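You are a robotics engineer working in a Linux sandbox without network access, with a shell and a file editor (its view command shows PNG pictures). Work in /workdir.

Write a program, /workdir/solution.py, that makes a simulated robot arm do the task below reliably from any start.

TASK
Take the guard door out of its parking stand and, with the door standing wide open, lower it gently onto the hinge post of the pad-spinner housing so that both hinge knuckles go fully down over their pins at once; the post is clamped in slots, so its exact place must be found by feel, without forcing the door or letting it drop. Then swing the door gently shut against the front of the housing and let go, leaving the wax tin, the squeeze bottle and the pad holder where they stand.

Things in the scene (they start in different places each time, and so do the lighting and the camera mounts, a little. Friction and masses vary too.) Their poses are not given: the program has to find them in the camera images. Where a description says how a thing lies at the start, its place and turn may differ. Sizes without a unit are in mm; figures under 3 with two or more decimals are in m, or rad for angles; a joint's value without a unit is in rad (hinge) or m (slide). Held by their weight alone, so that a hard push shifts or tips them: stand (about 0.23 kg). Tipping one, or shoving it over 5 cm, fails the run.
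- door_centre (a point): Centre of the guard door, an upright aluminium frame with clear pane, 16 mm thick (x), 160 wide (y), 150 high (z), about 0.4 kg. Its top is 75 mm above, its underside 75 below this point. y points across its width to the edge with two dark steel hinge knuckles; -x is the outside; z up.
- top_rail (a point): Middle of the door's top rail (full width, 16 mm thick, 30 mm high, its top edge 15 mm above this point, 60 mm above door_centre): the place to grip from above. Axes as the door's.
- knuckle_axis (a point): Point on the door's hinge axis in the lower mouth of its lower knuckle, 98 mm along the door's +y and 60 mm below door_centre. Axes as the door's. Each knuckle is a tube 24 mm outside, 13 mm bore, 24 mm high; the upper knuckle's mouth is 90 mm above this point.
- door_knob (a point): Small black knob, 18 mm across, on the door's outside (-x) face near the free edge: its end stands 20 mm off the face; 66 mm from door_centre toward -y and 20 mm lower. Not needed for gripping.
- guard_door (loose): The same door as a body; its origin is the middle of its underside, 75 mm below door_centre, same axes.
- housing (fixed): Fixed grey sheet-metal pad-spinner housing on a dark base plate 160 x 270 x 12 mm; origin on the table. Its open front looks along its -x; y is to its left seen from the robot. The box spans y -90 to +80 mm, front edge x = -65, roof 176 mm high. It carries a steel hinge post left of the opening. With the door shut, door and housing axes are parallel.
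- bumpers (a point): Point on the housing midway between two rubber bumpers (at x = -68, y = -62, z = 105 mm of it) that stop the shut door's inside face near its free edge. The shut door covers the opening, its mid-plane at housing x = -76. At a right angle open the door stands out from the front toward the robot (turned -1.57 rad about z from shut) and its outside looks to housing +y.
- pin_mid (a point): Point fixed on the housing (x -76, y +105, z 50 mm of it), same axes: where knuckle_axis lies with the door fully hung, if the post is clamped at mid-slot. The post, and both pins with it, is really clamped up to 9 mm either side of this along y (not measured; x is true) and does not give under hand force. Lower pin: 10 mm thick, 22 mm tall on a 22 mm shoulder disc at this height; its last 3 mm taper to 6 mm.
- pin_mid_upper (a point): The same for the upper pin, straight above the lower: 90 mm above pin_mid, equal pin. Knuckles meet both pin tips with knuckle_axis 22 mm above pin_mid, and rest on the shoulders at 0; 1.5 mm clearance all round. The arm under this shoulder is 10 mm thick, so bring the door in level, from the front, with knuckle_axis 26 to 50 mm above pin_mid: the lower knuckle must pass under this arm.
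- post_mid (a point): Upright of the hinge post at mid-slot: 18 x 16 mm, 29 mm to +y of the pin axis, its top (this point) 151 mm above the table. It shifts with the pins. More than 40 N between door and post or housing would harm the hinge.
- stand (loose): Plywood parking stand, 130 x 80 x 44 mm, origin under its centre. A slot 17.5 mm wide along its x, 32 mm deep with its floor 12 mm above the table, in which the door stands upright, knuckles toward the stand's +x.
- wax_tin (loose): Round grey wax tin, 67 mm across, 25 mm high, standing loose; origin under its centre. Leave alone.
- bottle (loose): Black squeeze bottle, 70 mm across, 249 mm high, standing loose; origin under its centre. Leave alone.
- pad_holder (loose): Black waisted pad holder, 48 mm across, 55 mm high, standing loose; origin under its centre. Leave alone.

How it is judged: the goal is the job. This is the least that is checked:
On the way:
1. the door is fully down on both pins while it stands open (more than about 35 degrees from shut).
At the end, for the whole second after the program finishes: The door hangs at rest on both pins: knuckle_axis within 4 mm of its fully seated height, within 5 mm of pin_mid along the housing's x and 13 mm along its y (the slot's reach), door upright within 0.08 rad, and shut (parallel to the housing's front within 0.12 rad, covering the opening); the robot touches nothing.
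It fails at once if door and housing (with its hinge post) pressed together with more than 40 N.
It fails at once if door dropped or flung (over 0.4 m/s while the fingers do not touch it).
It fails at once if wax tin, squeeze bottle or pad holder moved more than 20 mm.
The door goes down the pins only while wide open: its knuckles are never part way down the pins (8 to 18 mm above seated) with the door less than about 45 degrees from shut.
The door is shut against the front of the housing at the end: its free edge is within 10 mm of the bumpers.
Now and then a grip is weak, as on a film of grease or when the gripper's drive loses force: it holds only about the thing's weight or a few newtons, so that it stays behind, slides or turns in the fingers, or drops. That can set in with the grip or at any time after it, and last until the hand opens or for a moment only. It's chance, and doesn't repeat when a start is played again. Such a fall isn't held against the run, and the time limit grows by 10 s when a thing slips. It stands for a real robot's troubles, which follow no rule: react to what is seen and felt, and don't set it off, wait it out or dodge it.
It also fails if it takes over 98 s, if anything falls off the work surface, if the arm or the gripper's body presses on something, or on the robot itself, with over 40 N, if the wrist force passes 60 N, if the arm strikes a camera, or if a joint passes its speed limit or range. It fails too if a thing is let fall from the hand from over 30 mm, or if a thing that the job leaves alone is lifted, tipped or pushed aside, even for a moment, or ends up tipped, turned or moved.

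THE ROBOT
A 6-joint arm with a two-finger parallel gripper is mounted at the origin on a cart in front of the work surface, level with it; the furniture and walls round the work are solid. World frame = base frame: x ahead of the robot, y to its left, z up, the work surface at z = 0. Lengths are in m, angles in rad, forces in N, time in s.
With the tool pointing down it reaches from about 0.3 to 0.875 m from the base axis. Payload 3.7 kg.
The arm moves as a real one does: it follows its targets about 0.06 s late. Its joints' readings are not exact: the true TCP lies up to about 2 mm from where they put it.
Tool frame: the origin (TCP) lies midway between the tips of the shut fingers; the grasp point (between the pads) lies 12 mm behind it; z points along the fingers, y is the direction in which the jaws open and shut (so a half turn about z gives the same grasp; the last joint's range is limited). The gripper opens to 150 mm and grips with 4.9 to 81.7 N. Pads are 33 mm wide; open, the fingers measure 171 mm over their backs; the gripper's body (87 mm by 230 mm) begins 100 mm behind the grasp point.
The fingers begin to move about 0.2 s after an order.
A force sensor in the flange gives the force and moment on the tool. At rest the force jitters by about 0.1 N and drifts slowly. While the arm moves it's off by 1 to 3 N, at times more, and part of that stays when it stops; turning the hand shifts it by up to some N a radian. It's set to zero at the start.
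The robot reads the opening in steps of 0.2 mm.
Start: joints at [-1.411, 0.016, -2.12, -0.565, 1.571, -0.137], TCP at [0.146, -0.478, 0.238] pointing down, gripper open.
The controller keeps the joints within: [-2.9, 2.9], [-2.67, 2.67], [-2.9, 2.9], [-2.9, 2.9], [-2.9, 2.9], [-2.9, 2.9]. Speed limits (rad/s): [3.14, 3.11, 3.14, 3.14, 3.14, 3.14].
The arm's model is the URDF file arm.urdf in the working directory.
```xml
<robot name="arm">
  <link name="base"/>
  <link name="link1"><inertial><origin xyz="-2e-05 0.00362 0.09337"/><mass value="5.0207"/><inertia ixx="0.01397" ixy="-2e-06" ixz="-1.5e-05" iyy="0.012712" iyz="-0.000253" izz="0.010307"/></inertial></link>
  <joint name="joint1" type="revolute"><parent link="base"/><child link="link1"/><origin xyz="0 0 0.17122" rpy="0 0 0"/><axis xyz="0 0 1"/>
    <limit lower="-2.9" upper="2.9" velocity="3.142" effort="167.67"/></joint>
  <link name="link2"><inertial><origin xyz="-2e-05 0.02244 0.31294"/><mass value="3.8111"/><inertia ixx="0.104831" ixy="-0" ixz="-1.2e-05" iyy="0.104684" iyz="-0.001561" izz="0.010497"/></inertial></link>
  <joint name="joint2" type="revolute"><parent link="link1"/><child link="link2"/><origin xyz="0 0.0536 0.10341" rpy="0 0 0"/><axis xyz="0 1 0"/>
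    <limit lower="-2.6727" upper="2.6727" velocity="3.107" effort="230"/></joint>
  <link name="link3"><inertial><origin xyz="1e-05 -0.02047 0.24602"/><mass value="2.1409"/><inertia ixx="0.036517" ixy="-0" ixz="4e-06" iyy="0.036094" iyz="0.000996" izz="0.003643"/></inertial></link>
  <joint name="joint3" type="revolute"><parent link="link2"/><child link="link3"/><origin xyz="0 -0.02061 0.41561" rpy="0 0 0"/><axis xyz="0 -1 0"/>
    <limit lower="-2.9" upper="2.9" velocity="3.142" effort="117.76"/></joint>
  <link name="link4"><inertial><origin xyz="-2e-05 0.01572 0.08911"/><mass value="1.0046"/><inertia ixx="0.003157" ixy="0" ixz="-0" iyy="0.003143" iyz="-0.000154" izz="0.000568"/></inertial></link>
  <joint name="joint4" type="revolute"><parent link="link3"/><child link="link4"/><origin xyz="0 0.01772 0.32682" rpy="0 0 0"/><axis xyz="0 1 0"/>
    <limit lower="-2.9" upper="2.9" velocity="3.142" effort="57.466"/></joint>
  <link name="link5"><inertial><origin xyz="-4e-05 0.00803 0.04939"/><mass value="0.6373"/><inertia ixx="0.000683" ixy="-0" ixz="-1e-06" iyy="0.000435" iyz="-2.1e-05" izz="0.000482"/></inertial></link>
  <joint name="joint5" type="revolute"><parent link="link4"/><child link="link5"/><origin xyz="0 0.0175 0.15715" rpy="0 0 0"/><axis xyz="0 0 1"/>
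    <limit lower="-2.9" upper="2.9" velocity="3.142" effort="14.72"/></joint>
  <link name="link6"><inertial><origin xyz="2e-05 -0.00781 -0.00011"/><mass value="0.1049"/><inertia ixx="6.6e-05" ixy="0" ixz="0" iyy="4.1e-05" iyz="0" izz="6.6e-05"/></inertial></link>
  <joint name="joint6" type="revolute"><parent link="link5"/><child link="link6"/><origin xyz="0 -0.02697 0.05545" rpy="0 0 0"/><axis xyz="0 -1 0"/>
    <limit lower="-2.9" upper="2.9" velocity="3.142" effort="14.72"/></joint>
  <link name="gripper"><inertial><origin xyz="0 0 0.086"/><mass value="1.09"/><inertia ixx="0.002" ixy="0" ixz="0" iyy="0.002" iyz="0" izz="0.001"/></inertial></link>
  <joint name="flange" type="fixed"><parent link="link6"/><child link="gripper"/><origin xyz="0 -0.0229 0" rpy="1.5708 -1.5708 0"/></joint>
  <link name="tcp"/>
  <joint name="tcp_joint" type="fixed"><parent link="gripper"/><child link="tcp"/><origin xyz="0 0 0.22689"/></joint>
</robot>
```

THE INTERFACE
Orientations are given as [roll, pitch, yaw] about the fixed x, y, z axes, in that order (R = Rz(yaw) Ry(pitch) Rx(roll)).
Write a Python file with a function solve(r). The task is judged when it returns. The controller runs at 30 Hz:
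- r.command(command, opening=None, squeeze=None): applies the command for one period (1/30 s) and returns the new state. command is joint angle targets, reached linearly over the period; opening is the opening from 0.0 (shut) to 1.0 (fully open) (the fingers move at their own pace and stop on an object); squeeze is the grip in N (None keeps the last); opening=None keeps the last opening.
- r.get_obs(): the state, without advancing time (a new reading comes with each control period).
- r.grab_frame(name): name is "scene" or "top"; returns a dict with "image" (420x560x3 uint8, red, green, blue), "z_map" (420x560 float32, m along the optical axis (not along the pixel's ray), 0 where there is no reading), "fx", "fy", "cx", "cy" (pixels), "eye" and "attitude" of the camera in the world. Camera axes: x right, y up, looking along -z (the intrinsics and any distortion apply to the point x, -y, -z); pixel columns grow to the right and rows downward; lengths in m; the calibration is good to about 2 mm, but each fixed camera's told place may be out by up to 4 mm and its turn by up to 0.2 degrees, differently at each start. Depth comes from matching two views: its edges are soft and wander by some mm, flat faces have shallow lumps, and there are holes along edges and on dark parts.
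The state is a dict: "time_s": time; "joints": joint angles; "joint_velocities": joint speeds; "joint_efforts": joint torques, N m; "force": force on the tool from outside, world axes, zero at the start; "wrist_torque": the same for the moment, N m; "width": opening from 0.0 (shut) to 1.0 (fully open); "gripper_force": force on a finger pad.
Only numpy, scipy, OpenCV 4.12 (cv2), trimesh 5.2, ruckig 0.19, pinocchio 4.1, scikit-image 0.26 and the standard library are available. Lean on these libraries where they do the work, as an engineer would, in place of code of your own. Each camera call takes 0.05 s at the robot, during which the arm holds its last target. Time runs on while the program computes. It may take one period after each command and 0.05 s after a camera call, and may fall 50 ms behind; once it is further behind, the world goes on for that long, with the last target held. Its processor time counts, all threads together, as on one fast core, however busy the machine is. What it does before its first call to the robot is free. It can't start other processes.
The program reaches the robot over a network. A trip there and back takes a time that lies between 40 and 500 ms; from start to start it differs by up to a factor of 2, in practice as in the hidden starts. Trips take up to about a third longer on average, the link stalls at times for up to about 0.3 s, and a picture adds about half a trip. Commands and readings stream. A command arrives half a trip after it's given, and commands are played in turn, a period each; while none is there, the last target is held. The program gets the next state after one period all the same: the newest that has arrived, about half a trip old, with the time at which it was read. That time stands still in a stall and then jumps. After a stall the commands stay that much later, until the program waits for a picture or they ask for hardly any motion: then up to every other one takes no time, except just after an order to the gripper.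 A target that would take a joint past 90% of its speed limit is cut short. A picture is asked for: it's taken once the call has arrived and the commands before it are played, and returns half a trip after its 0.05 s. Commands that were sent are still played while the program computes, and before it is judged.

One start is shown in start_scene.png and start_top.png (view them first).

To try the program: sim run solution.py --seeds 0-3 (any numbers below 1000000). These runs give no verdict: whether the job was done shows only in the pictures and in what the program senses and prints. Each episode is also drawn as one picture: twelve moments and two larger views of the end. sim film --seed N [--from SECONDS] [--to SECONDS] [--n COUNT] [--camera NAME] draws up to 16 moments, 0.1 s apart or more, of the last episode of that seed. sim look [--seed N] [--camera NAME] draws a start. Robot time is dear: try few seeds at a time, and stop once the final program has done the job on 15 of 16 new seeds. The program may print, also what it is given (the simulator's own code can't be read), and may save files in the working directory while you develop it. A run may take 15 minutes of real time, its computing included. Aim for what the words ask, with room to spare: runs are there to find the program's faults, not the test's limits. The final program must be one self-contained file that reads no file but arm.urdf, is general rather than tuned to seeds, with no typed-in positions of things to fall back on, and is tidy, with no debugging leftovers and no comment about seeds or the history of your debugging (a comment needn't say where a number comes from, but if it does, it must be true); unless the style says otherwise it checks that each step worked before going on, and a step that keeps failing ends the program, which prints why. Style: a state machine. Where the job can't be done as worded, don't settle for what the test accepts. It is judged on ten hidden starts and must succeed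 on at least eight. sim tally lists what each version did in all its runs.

View /workdir/start_scene.png

View /workdir/start_top.png

```bash
cd /workdir; ls -la; sim --help; sim run --help; sim film --help; sim look --help; nproc; python -V
```

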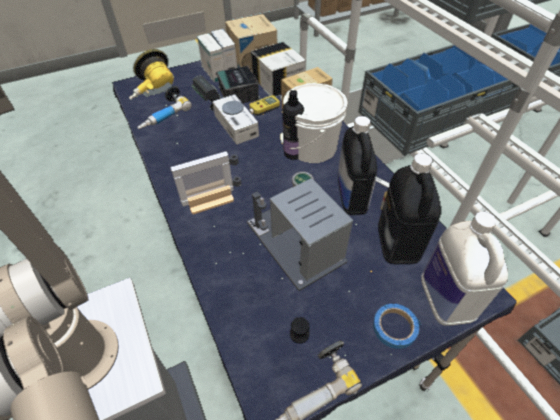

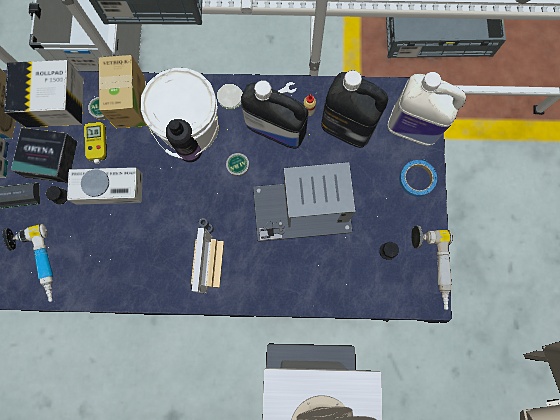

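```text
total 752
drwxr-xr-x  3 agent agent   4096 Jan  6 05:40 .
drwxr-xr-x 23 root  root    4096 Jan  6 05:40 ..
-rw-r--r--  1 agent agent   3048 Jan  1  1970 arm.urdf
drwxr-xr-x  2 agent agent   4096 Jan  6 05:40 pics
-rw-r--r--  1 agent agent 404807 Jan  1  1970 start_scene.png
-rw-r--r--  1 agent agent 347184 Jan  1  1970 start_top.png
usage: sim [-h] {run,look,film,tally} ...

positional arguments:
  {run,look,film,tally}

options:
  -h, --help            show this help message and exit
usage: sim run [-h] [--seeds SEEDS] [--film] program

positional arguments:
  program

options:
  -h, --help     show this help message and exit
  --seeds SEEDS
  --film
usage: sim film [-h] [--seed SEED] [--from START] [--to STOP] [--n N]
                [--camera CAMERA]

options:
  -h, --help       show this help message and exit
  --seed SEED
  --from START
  --to STOP
  --n N
  --camera CAMERA
usage: sim look [-h] [--seed SEED] [--camera CAMERA]

options:
  -h, --help       show this help message and exit
  --seed SEED
  --camera CAMERA
4
Python 3.13.15
```

```bash
cd /workdir; mkdir -p dev data; cat > dev/grab.py <<'E'
import numpy as np, pickle, time, os
def solve(r):
    o=r.get_obs(); print(o)
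    fr=[]
    for i in range(3):
        for n in ('top','scene'):
            f=r.grab_frame(n); f['name']=n; fr.append(f); print(n,r.get_obs()['time_s'])
    print({k:v for k,v in fr[0].items() if k not in('image','z_map')})
    print({k:v for k,v in fr[1].items() if k not in('image','z_map')})
    k=len(os.listdir('/workdir/data'))
    pickle.dump(fr,open(f'/workdir/data/f_{time.time_ns()}.pkl','wb'))
E
sim run dev/grab.py --seeds 0-3; ls -l data pics; sim look --seed 1; sim tally
```

```text
seed 0: ran (3.43 s)
  peaks (forces smoothed over 0.04 s; joint_speed as a share of its limit): {'wrist_N': 0.02, 'joint_speed': 0.0}
  printed:
    {'time_s': 0.0, 'joints': array([-1.41080183,  0.01640085, -2.12046615, -0.56427626,  1.57080239,
           -0.13680455]), 'joint_velocities': array([ 5.52190667e-04, -4.95759634e-04, -1.26131242e-03, -1.12052190e-03,
           -1.37527416e-03, -2.95786092e-05]), 'joint_efforts': array([ 1.14888701e-02, -1.71807842e+01,  1.67869757e+01, -4.77646963e+00,
           -8.80214573e-03,  5.45762471e-03]), 'force': array([0., 0., 0.]), 'wrist_torque': array([-3.07194935e-05, -4.32233088e-04,  2.61462290e-04]), 'gripper_force': 0.0, 'width': 0.9994666666666668}
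    top 0.25
    scene 0.625
    top 0.975
    scene 1.3417
    top 1.65
    scene 2.025
    {'fx': 506.05702433844755, 'fy': 506.05702433844755, 'cx': 283.492772597528, 'cy': 207.52349172772367, 'eye': array([0.33853328, 0.12100989, 1.40207244]), 'attitude': array([ 0.19113474, -0.00254632, -1.56679518]), 'name': 'top'}
    {'fx': 399.71311663721065, 'fy': 399.71311663721065, 'cx': 284.19726992986506, 'cy': 211.3962897653314, 'eye': array([ 0.28182446, -0.52466338,  0.90818587]), 'attitude': array([ 0.70257332,  0.02098963, -0.45113328]), 'name': 'scene'}
seed 1: ran (2.81 s)
  peaks (forces smoothed over 0.04 s; joint_speed as a share of its limit): {'wrist_N': 0.02, 'joint_speed': 0.0}
  printed:
    {'time_s': 0.0, 'joints': array([-1.41079961,  0.01640288, -2.12046924, -0.56427847,  1.57080301,
           -0.13679868]), 'joint_velocities': array([-2.86654819e-04,  9.55679311e-05, -1.08240114e-03, -6.66151301e-04,
            9.58970983e-04,  1.02885176e-03]), 'joint_efforts': array([ 1.45060352e-02, -1.71990290e+01,  1.67938619e+01, -4.77440339e+00,
            6.57265610e-03,  1.28488540e-02]), 'force': array([0., 0., 0.]), 'wrist_torque': array([0.00500983, 0.00333969, 0.00188776]), 'gripper_force': 0.0, 'width': 0.9994666666666668}
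    top 0.1917
    scene 0.4167
    top 0.6583
    scene 0.9
    top 1.1833
    scene 1.4333
    {'fx': 506.05702433844755, 'fy': 506.05702433844755, 'cx': 283.492772597528, 'cy': 207.52349172772367, 'eye': array([0.34078307, 0.10956432, 1.39917668]), 'attitude': array([ 0.16655783, -0.00485424, -1.58993042]), 'name': 'top'}
    {'fx': 399.71311663721065, 'fy': 399.71311663721065, 'cx': 284.19726992986506, 'cy': 211.3962897653314, 'eye': array([ 0.29713033, -0.50686273,  0.91277044]), 'attitude': array([ 0.70920506,  0.00159333, -0.4546722 ]), 'name': 'scene'}
seed 2: ran (2.9 s)
  peaks (forces smoothed over 0.04 s; joint_speed as a share of its limit): {'wrist_N': 0.02, 'joint_speed': 0.0}
  printed:
    {'time_s': 0.0, 'joints': array([-1.41079662,  0.01640296, -2.12046781, -0.56427647,  1.5708006 ,
           -0.1367969 ]), 'joint_velocities': array([-0.00043793, -0.00066179,  0.00072485, -0.000178  ,  0.0003712 ,
           -0.00092153]), 'joint_efforts': array([ 1.15388526e-02, -1.72112933e+01,  1.67864319e+01, -4.77674700e+00,
           -7.53966825e-03, -1.01300078e-02]), 'force': array([0., 0., 0.]), 'wrist_torque': array([-7.69065326e-05,  7.27818450e-04,  5.48843127e-04]), 'gripper_force': 0.0, 'width': 0.9994666666666668}
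    top 0.2417
    scene 0.4917
    top 0.7333
    scene 1.0083
    top 1.2667
    scene 1.5333
    {'fx': 506.05702433844755, 'fy': 506.05702433844755, 'cx': 283.492772597528, 'cy': 207.52349172772367, 'eye': array([0.3253017 , 0.10299622, 1.42581115]), 'attitude': array([ 0.1852014 ,  0.00768381, -1.59947028]), 'name': 'top'}
    {'fx': 399.71311663721065, 'fy': 399.71311663721065, 'cx': 284.19726992986506, 'cy': 211.3962897653314, 'eye': array([ 0.2778004 , -0.52657481,  0.91876097]), 'attitude': array([ 0.69782261, -0.00386176, -0.44035882]), 'name': 'scene'}
seed 3: ran (3.4 s)
  peaks (forces smoothed over 0.04 s; joint_speed as a share of its limit): {'wrist_N': 0.02, 'joint_speed': 0.0}
  printed:
    {'time_s': 0.0, 'joints': array([-1.41079877,  0.01640256, -2.12047003, -0.56427672,  1.570806  ,
           -0.13679985]), 'joint_velocities': array([-6.37694295e-04,  4.87817341e-04,  8.62087421e-05,  6.34697841e-05,
           -6.03456283e-04, -6.36668505e-04]), 'joint_efforts': array([-1.06176921e-04, -1.72318987e+01,  1.67832974e+01, -4.76113756e+00,
           -9.74096991e-04, -2.10299152e-03]), 'force': array([0., 0., 0.]), 'wrist_torque': array([-0.00394396,  0.00061773,  0.00300658]), 'gripper_force': 0.0, 'width': 0.9994666666666668}
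    top 0.2667
    scene 0.6083
    top 0.9167
    scene 1.3167
    top 1.65
    scene 2.0
    {'fx': 506.05702433844755, 'fy': 506.05702433844755, 'cx': 283.492772597528, 'cy': 207.52349172772367, 'eye': array([0.34078473, 0.10244559, 1.42114998]), 'attitude': array([ 0.17353165,  0.00606575, -1.58319822]), 'name': 'top'}
    {'fx': 399.71311663721065, 'fy': 399.71311663721065, 'cx': 284.19726992986506, 'cy': 211.3962897653314, 'eye': array([ 0.28670261, -0.51535036,  0.9228802 ]), 'attitude': array([ 0.70998755, -0.01781467, -0.40492244]), 'name': 'scene'}
4 run
data:
total 38608
-rw-r--r-- 1 agent agent 9880216 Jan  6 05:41 f_1799214074706866471.pkl
-rw-r--r-- 1 agent agent 9880216 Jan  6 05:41 f_1799214074813437220.pkl
-rw-r--r-- 1 agent agent 9880216 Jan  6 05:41 f_1799214074838700037.pkl
-rw-r--r-- 1 agent agent 9880216 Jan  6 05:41 f_1799214075021894200.pkl

pics:
total 0
picture: /workdir/pics/look_1.png
version 1, dev/grab.py: 4 runs, on seeds 0-3; peak wrist force 0 N, highest fall 0 mm, largest shift of a thing to be left alone 2 mm
The program as it stands hasn't run.
```

```bash
cd /workdir; cat > dev/view.py <<'E'
import pickle,glob,numpy as np,cv2
from scipy.spatial.transform import Rotation as Rot
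def cloud(f):
    z=f['z_map'];v,u=np.indices(z.shape)
    P=np.stack([(u-f['cx'])/f['fx']*z,-(v-f['cy'])/f['fy']*z,-z],-1)
    return P@Rot.from_euler('xyz',f['attitude']).as_matrix().T+f['eye']
if __name__=='__main__':
  fs=sorted(glob.glob('data/f_*.pkl'))
  rows=[]
  for p in fs:
    fr=pickle.load(open(p,'rb'));print(fr[0].keys())
    row=[]
    for f in fr[:2]:
        P=cloud(f);h=cv2.applyColorMap(np.clip((P[...,2]+.02)/.27*255,0,255).astype(np.uint8),cv2.COLORMAP_TURBO);h[f['z_map']==0]=0
        row+=[f['image'][...,::-1],h]
    rows.append(np.hstack(row))
  cv2.imwrite('pics/all.png',np.vstack(rows))
E
python dev/view.py
```

View /workdir/pics/all.png

View /workdir/pics/look_1.png

```text
dict_keys(['image', 'z_map', 'fx', 'fy', 'cx', 'cy', 'eye', 'attitude', 'name'])
dict_keys(['image', 'z_map', 'fx', 'fy', 'cx', 'cy', 'eye', 'attitude', 'name'])
dict_keys(['image', 'z_map', 'fx', 'fy', 'cx', 'cy', 'eye', 'attitude', 'name'])
dict_keys(['image', 'z_map', 'fx', 'fy', 'cx', 'cy', 'eye', 'attitude', 'name'])
```

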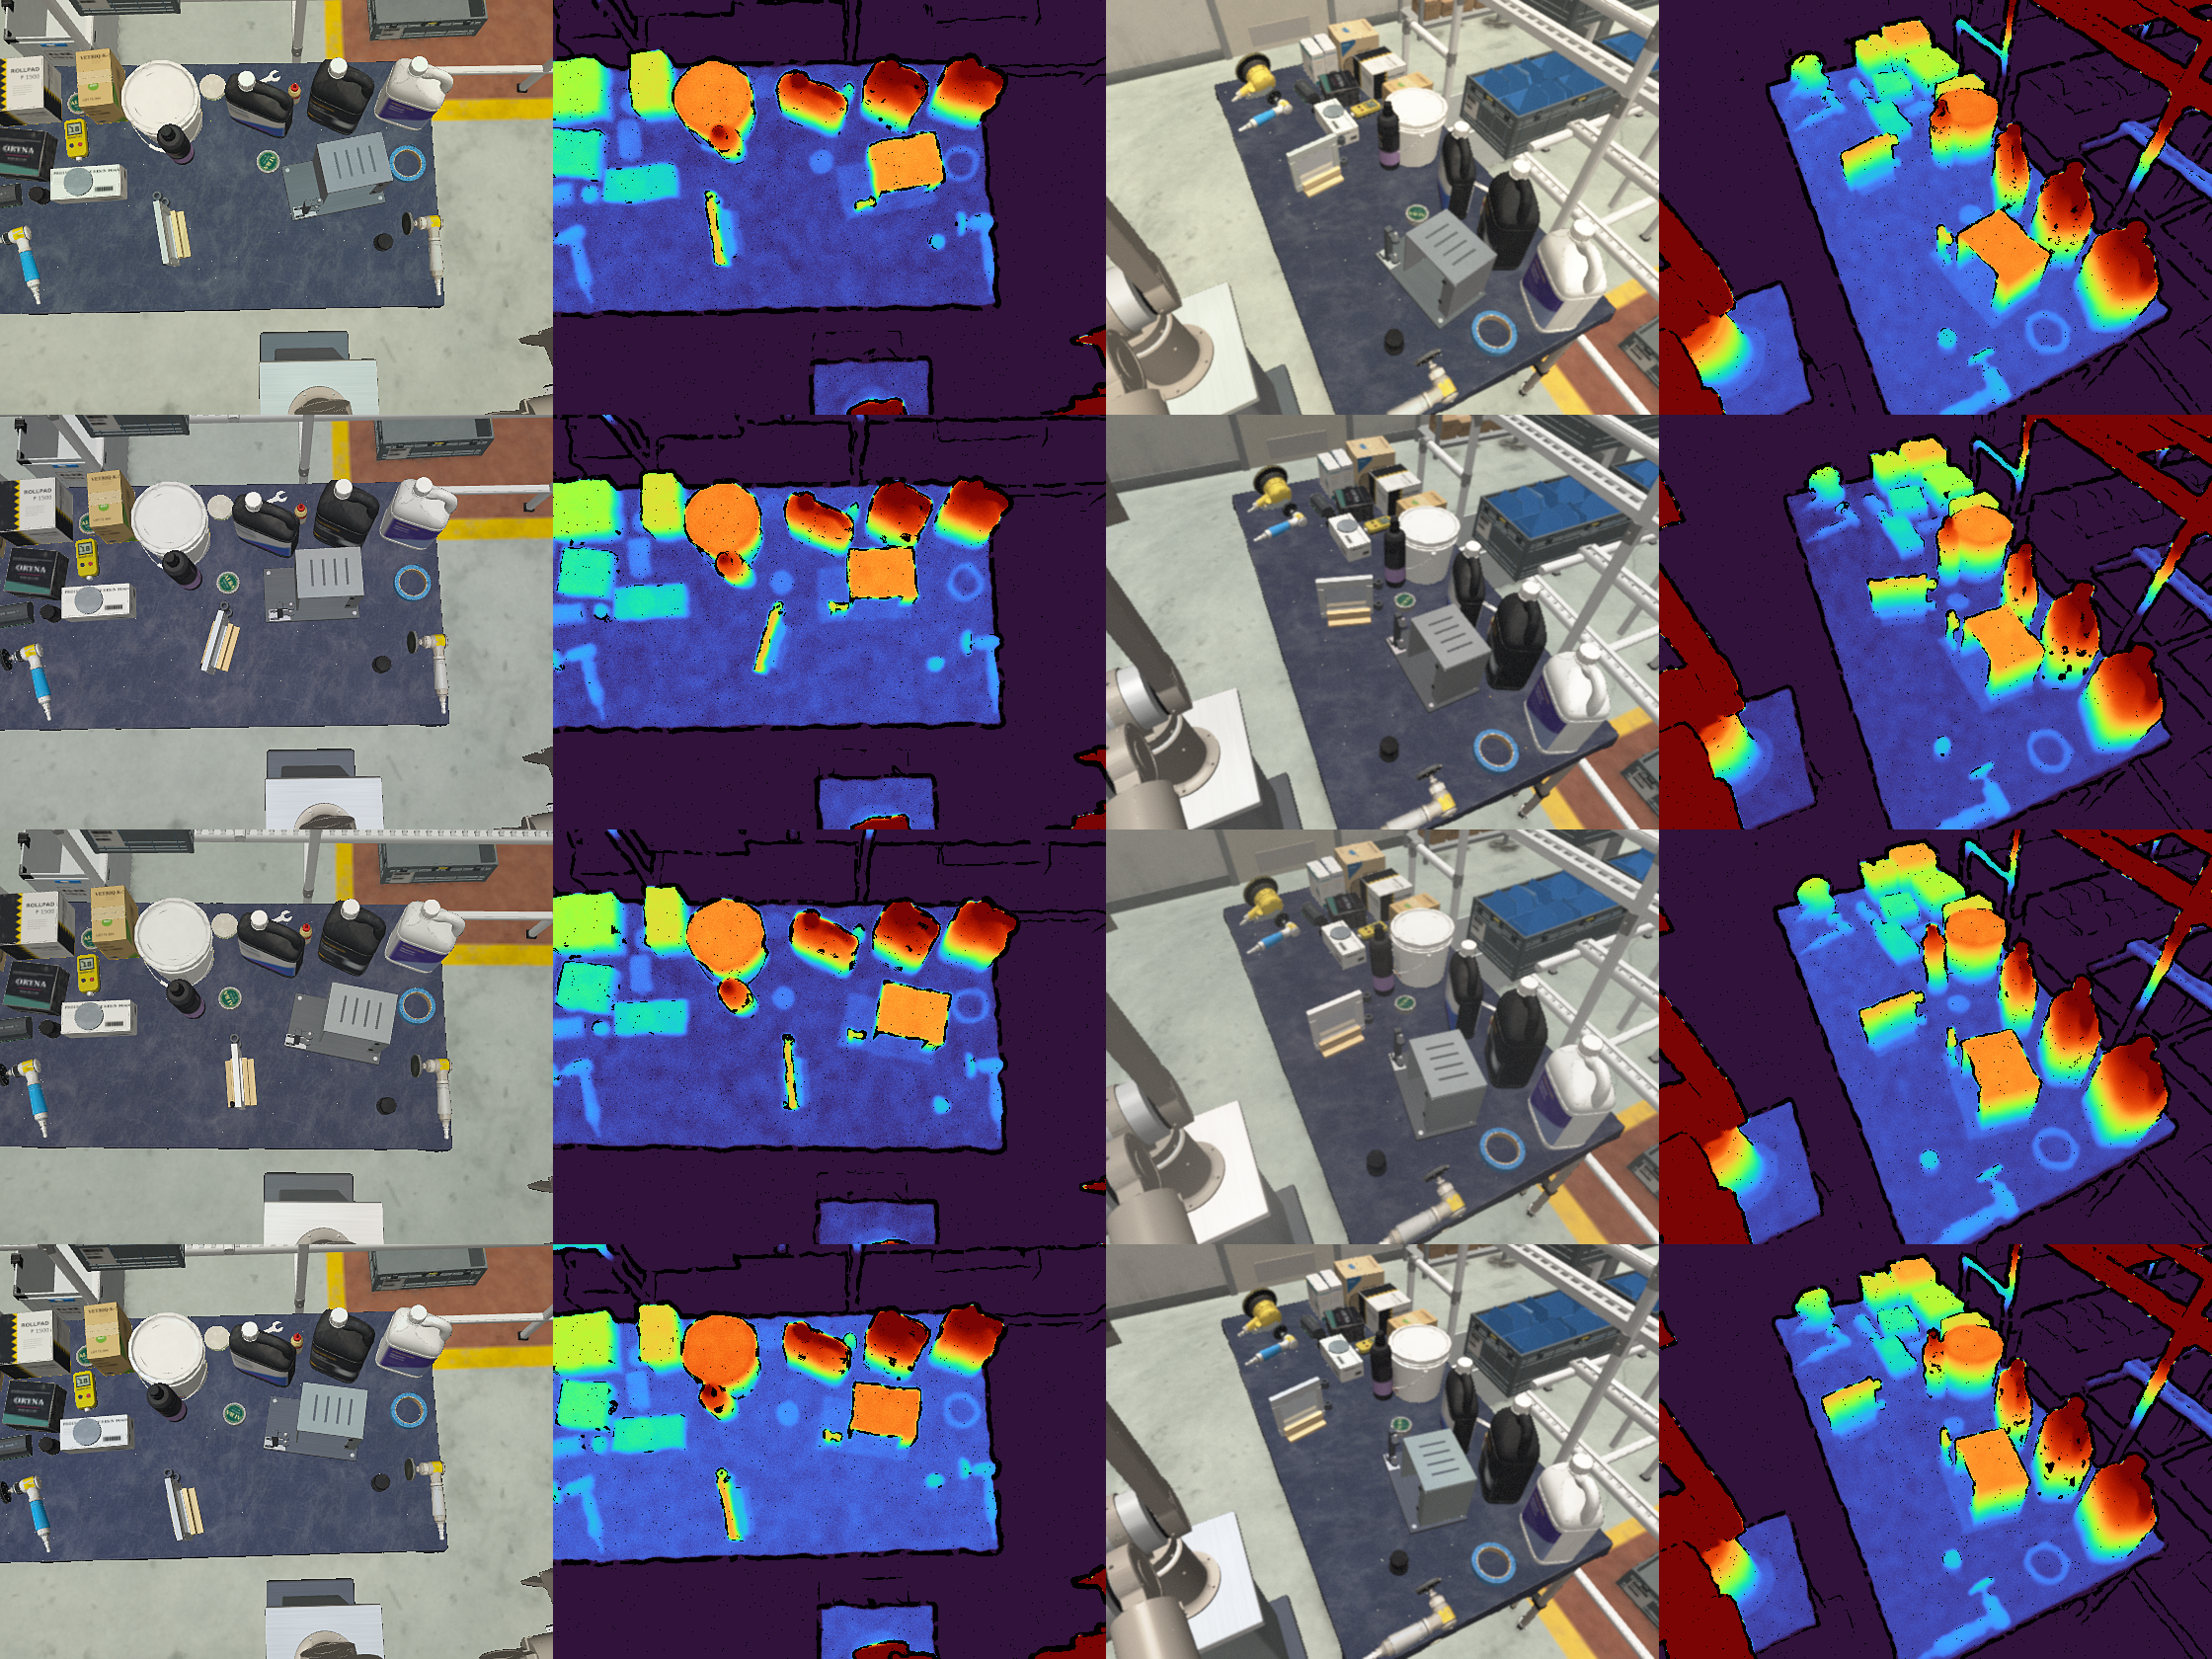

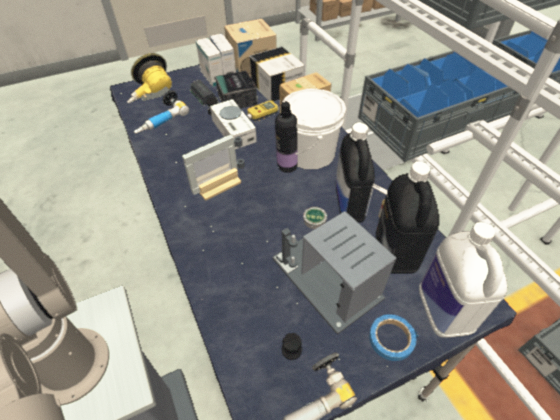

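```bash
cd /workdir; cat > dev/zoom.py <<'E'
import sys;sys.path.insert(0,'dev')
from view import *
fs=sorted(glob.glob('data/f_*.pkl'))
fr=pickle.load(open(fs[1],'rb'))
def crop(f,u,v,w=130,h=100,s=7):
    P=cloud(f);hh=cv2.applyColorMap(np.clip((P[...,2]+.02)/.22*255,0,255).astype(np.uint8),cv2.COLORMAP_TURBO);hh[f['z_map']==0]=0
    return np.hstack([cv2.resize(a[v:v+h,u:u+w],None,fx=s,fy=s,interpolation=cv2.INTER_CUBIC if i==0 else cv2.INTER_NEAREST) for i,a in enumerate((f['image'][...,::-1],hh))])
cv2.imwrite('pics/z1.png',np.vstack([crop(fr[0],255,120),crop(fr[0],160,175)]))
cv2.imwrite('pics/z2.png',np.vstack([crop(fr[1],270,180,130,120),crop(fr[1],180,140)]))
a=fr[0]['z_map'];b=fr[2]['z_map'];m=(a>0)&(b>0);print(np.std((a-b)[150:300,100:400][m[150:300,100:400]]), np.abs(fr[0]['image'].astype(int)-fr[2]['image']).mean())
for p in fs:
  fr=pickle.load(open(p,'rb'))
  for f in fr[:2]:
    P=cloud(f);m=(f['z_map']>0)&(abs(P[...,2])<.012)&(P[...,0]>.33)&(P[...,0]<.8)&(P[...,1]>-.3)&(P[...,1]<.6)
    Q=P[m];A=np.c_[Q[:,:2]-[.55,.1],np.ones(len(Q))];c=np.linalg.lstsq(A,Q[:,2],rcond=None)[0];print(f['name'],c,np.std(A@c-Q[:,2]))
E
python dev/zoom.py
```

View /workdir/pics/z1.png

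View /workdir/pics/z2.png

```text
0.005376758 0.7036210317460317
top [ 0.00266938  0.0008033  -0.0011895 ] 0.004187128849357496
scene [0.00097362 0.00175895 0.00556775] 0.002255455639772071
top [ 0.0012825  -0.00391473  0.00153271] 0.003919079641592708
scene [ 0.00799674 -0.00188424 -0.00133443] 0.003469310911997496
top [ 0.00279719 -0.00187671 -0.00093084] 0.0042566528465790895
scene [0.00027164 0.00298758 0.00268228] 0.002823203767355401
top [0.00125503 0.00076884 0.00752333] 0.0028007101951902733
scene [0.00269639 0.00332101 0.00257943] 0.002746385323721722
```

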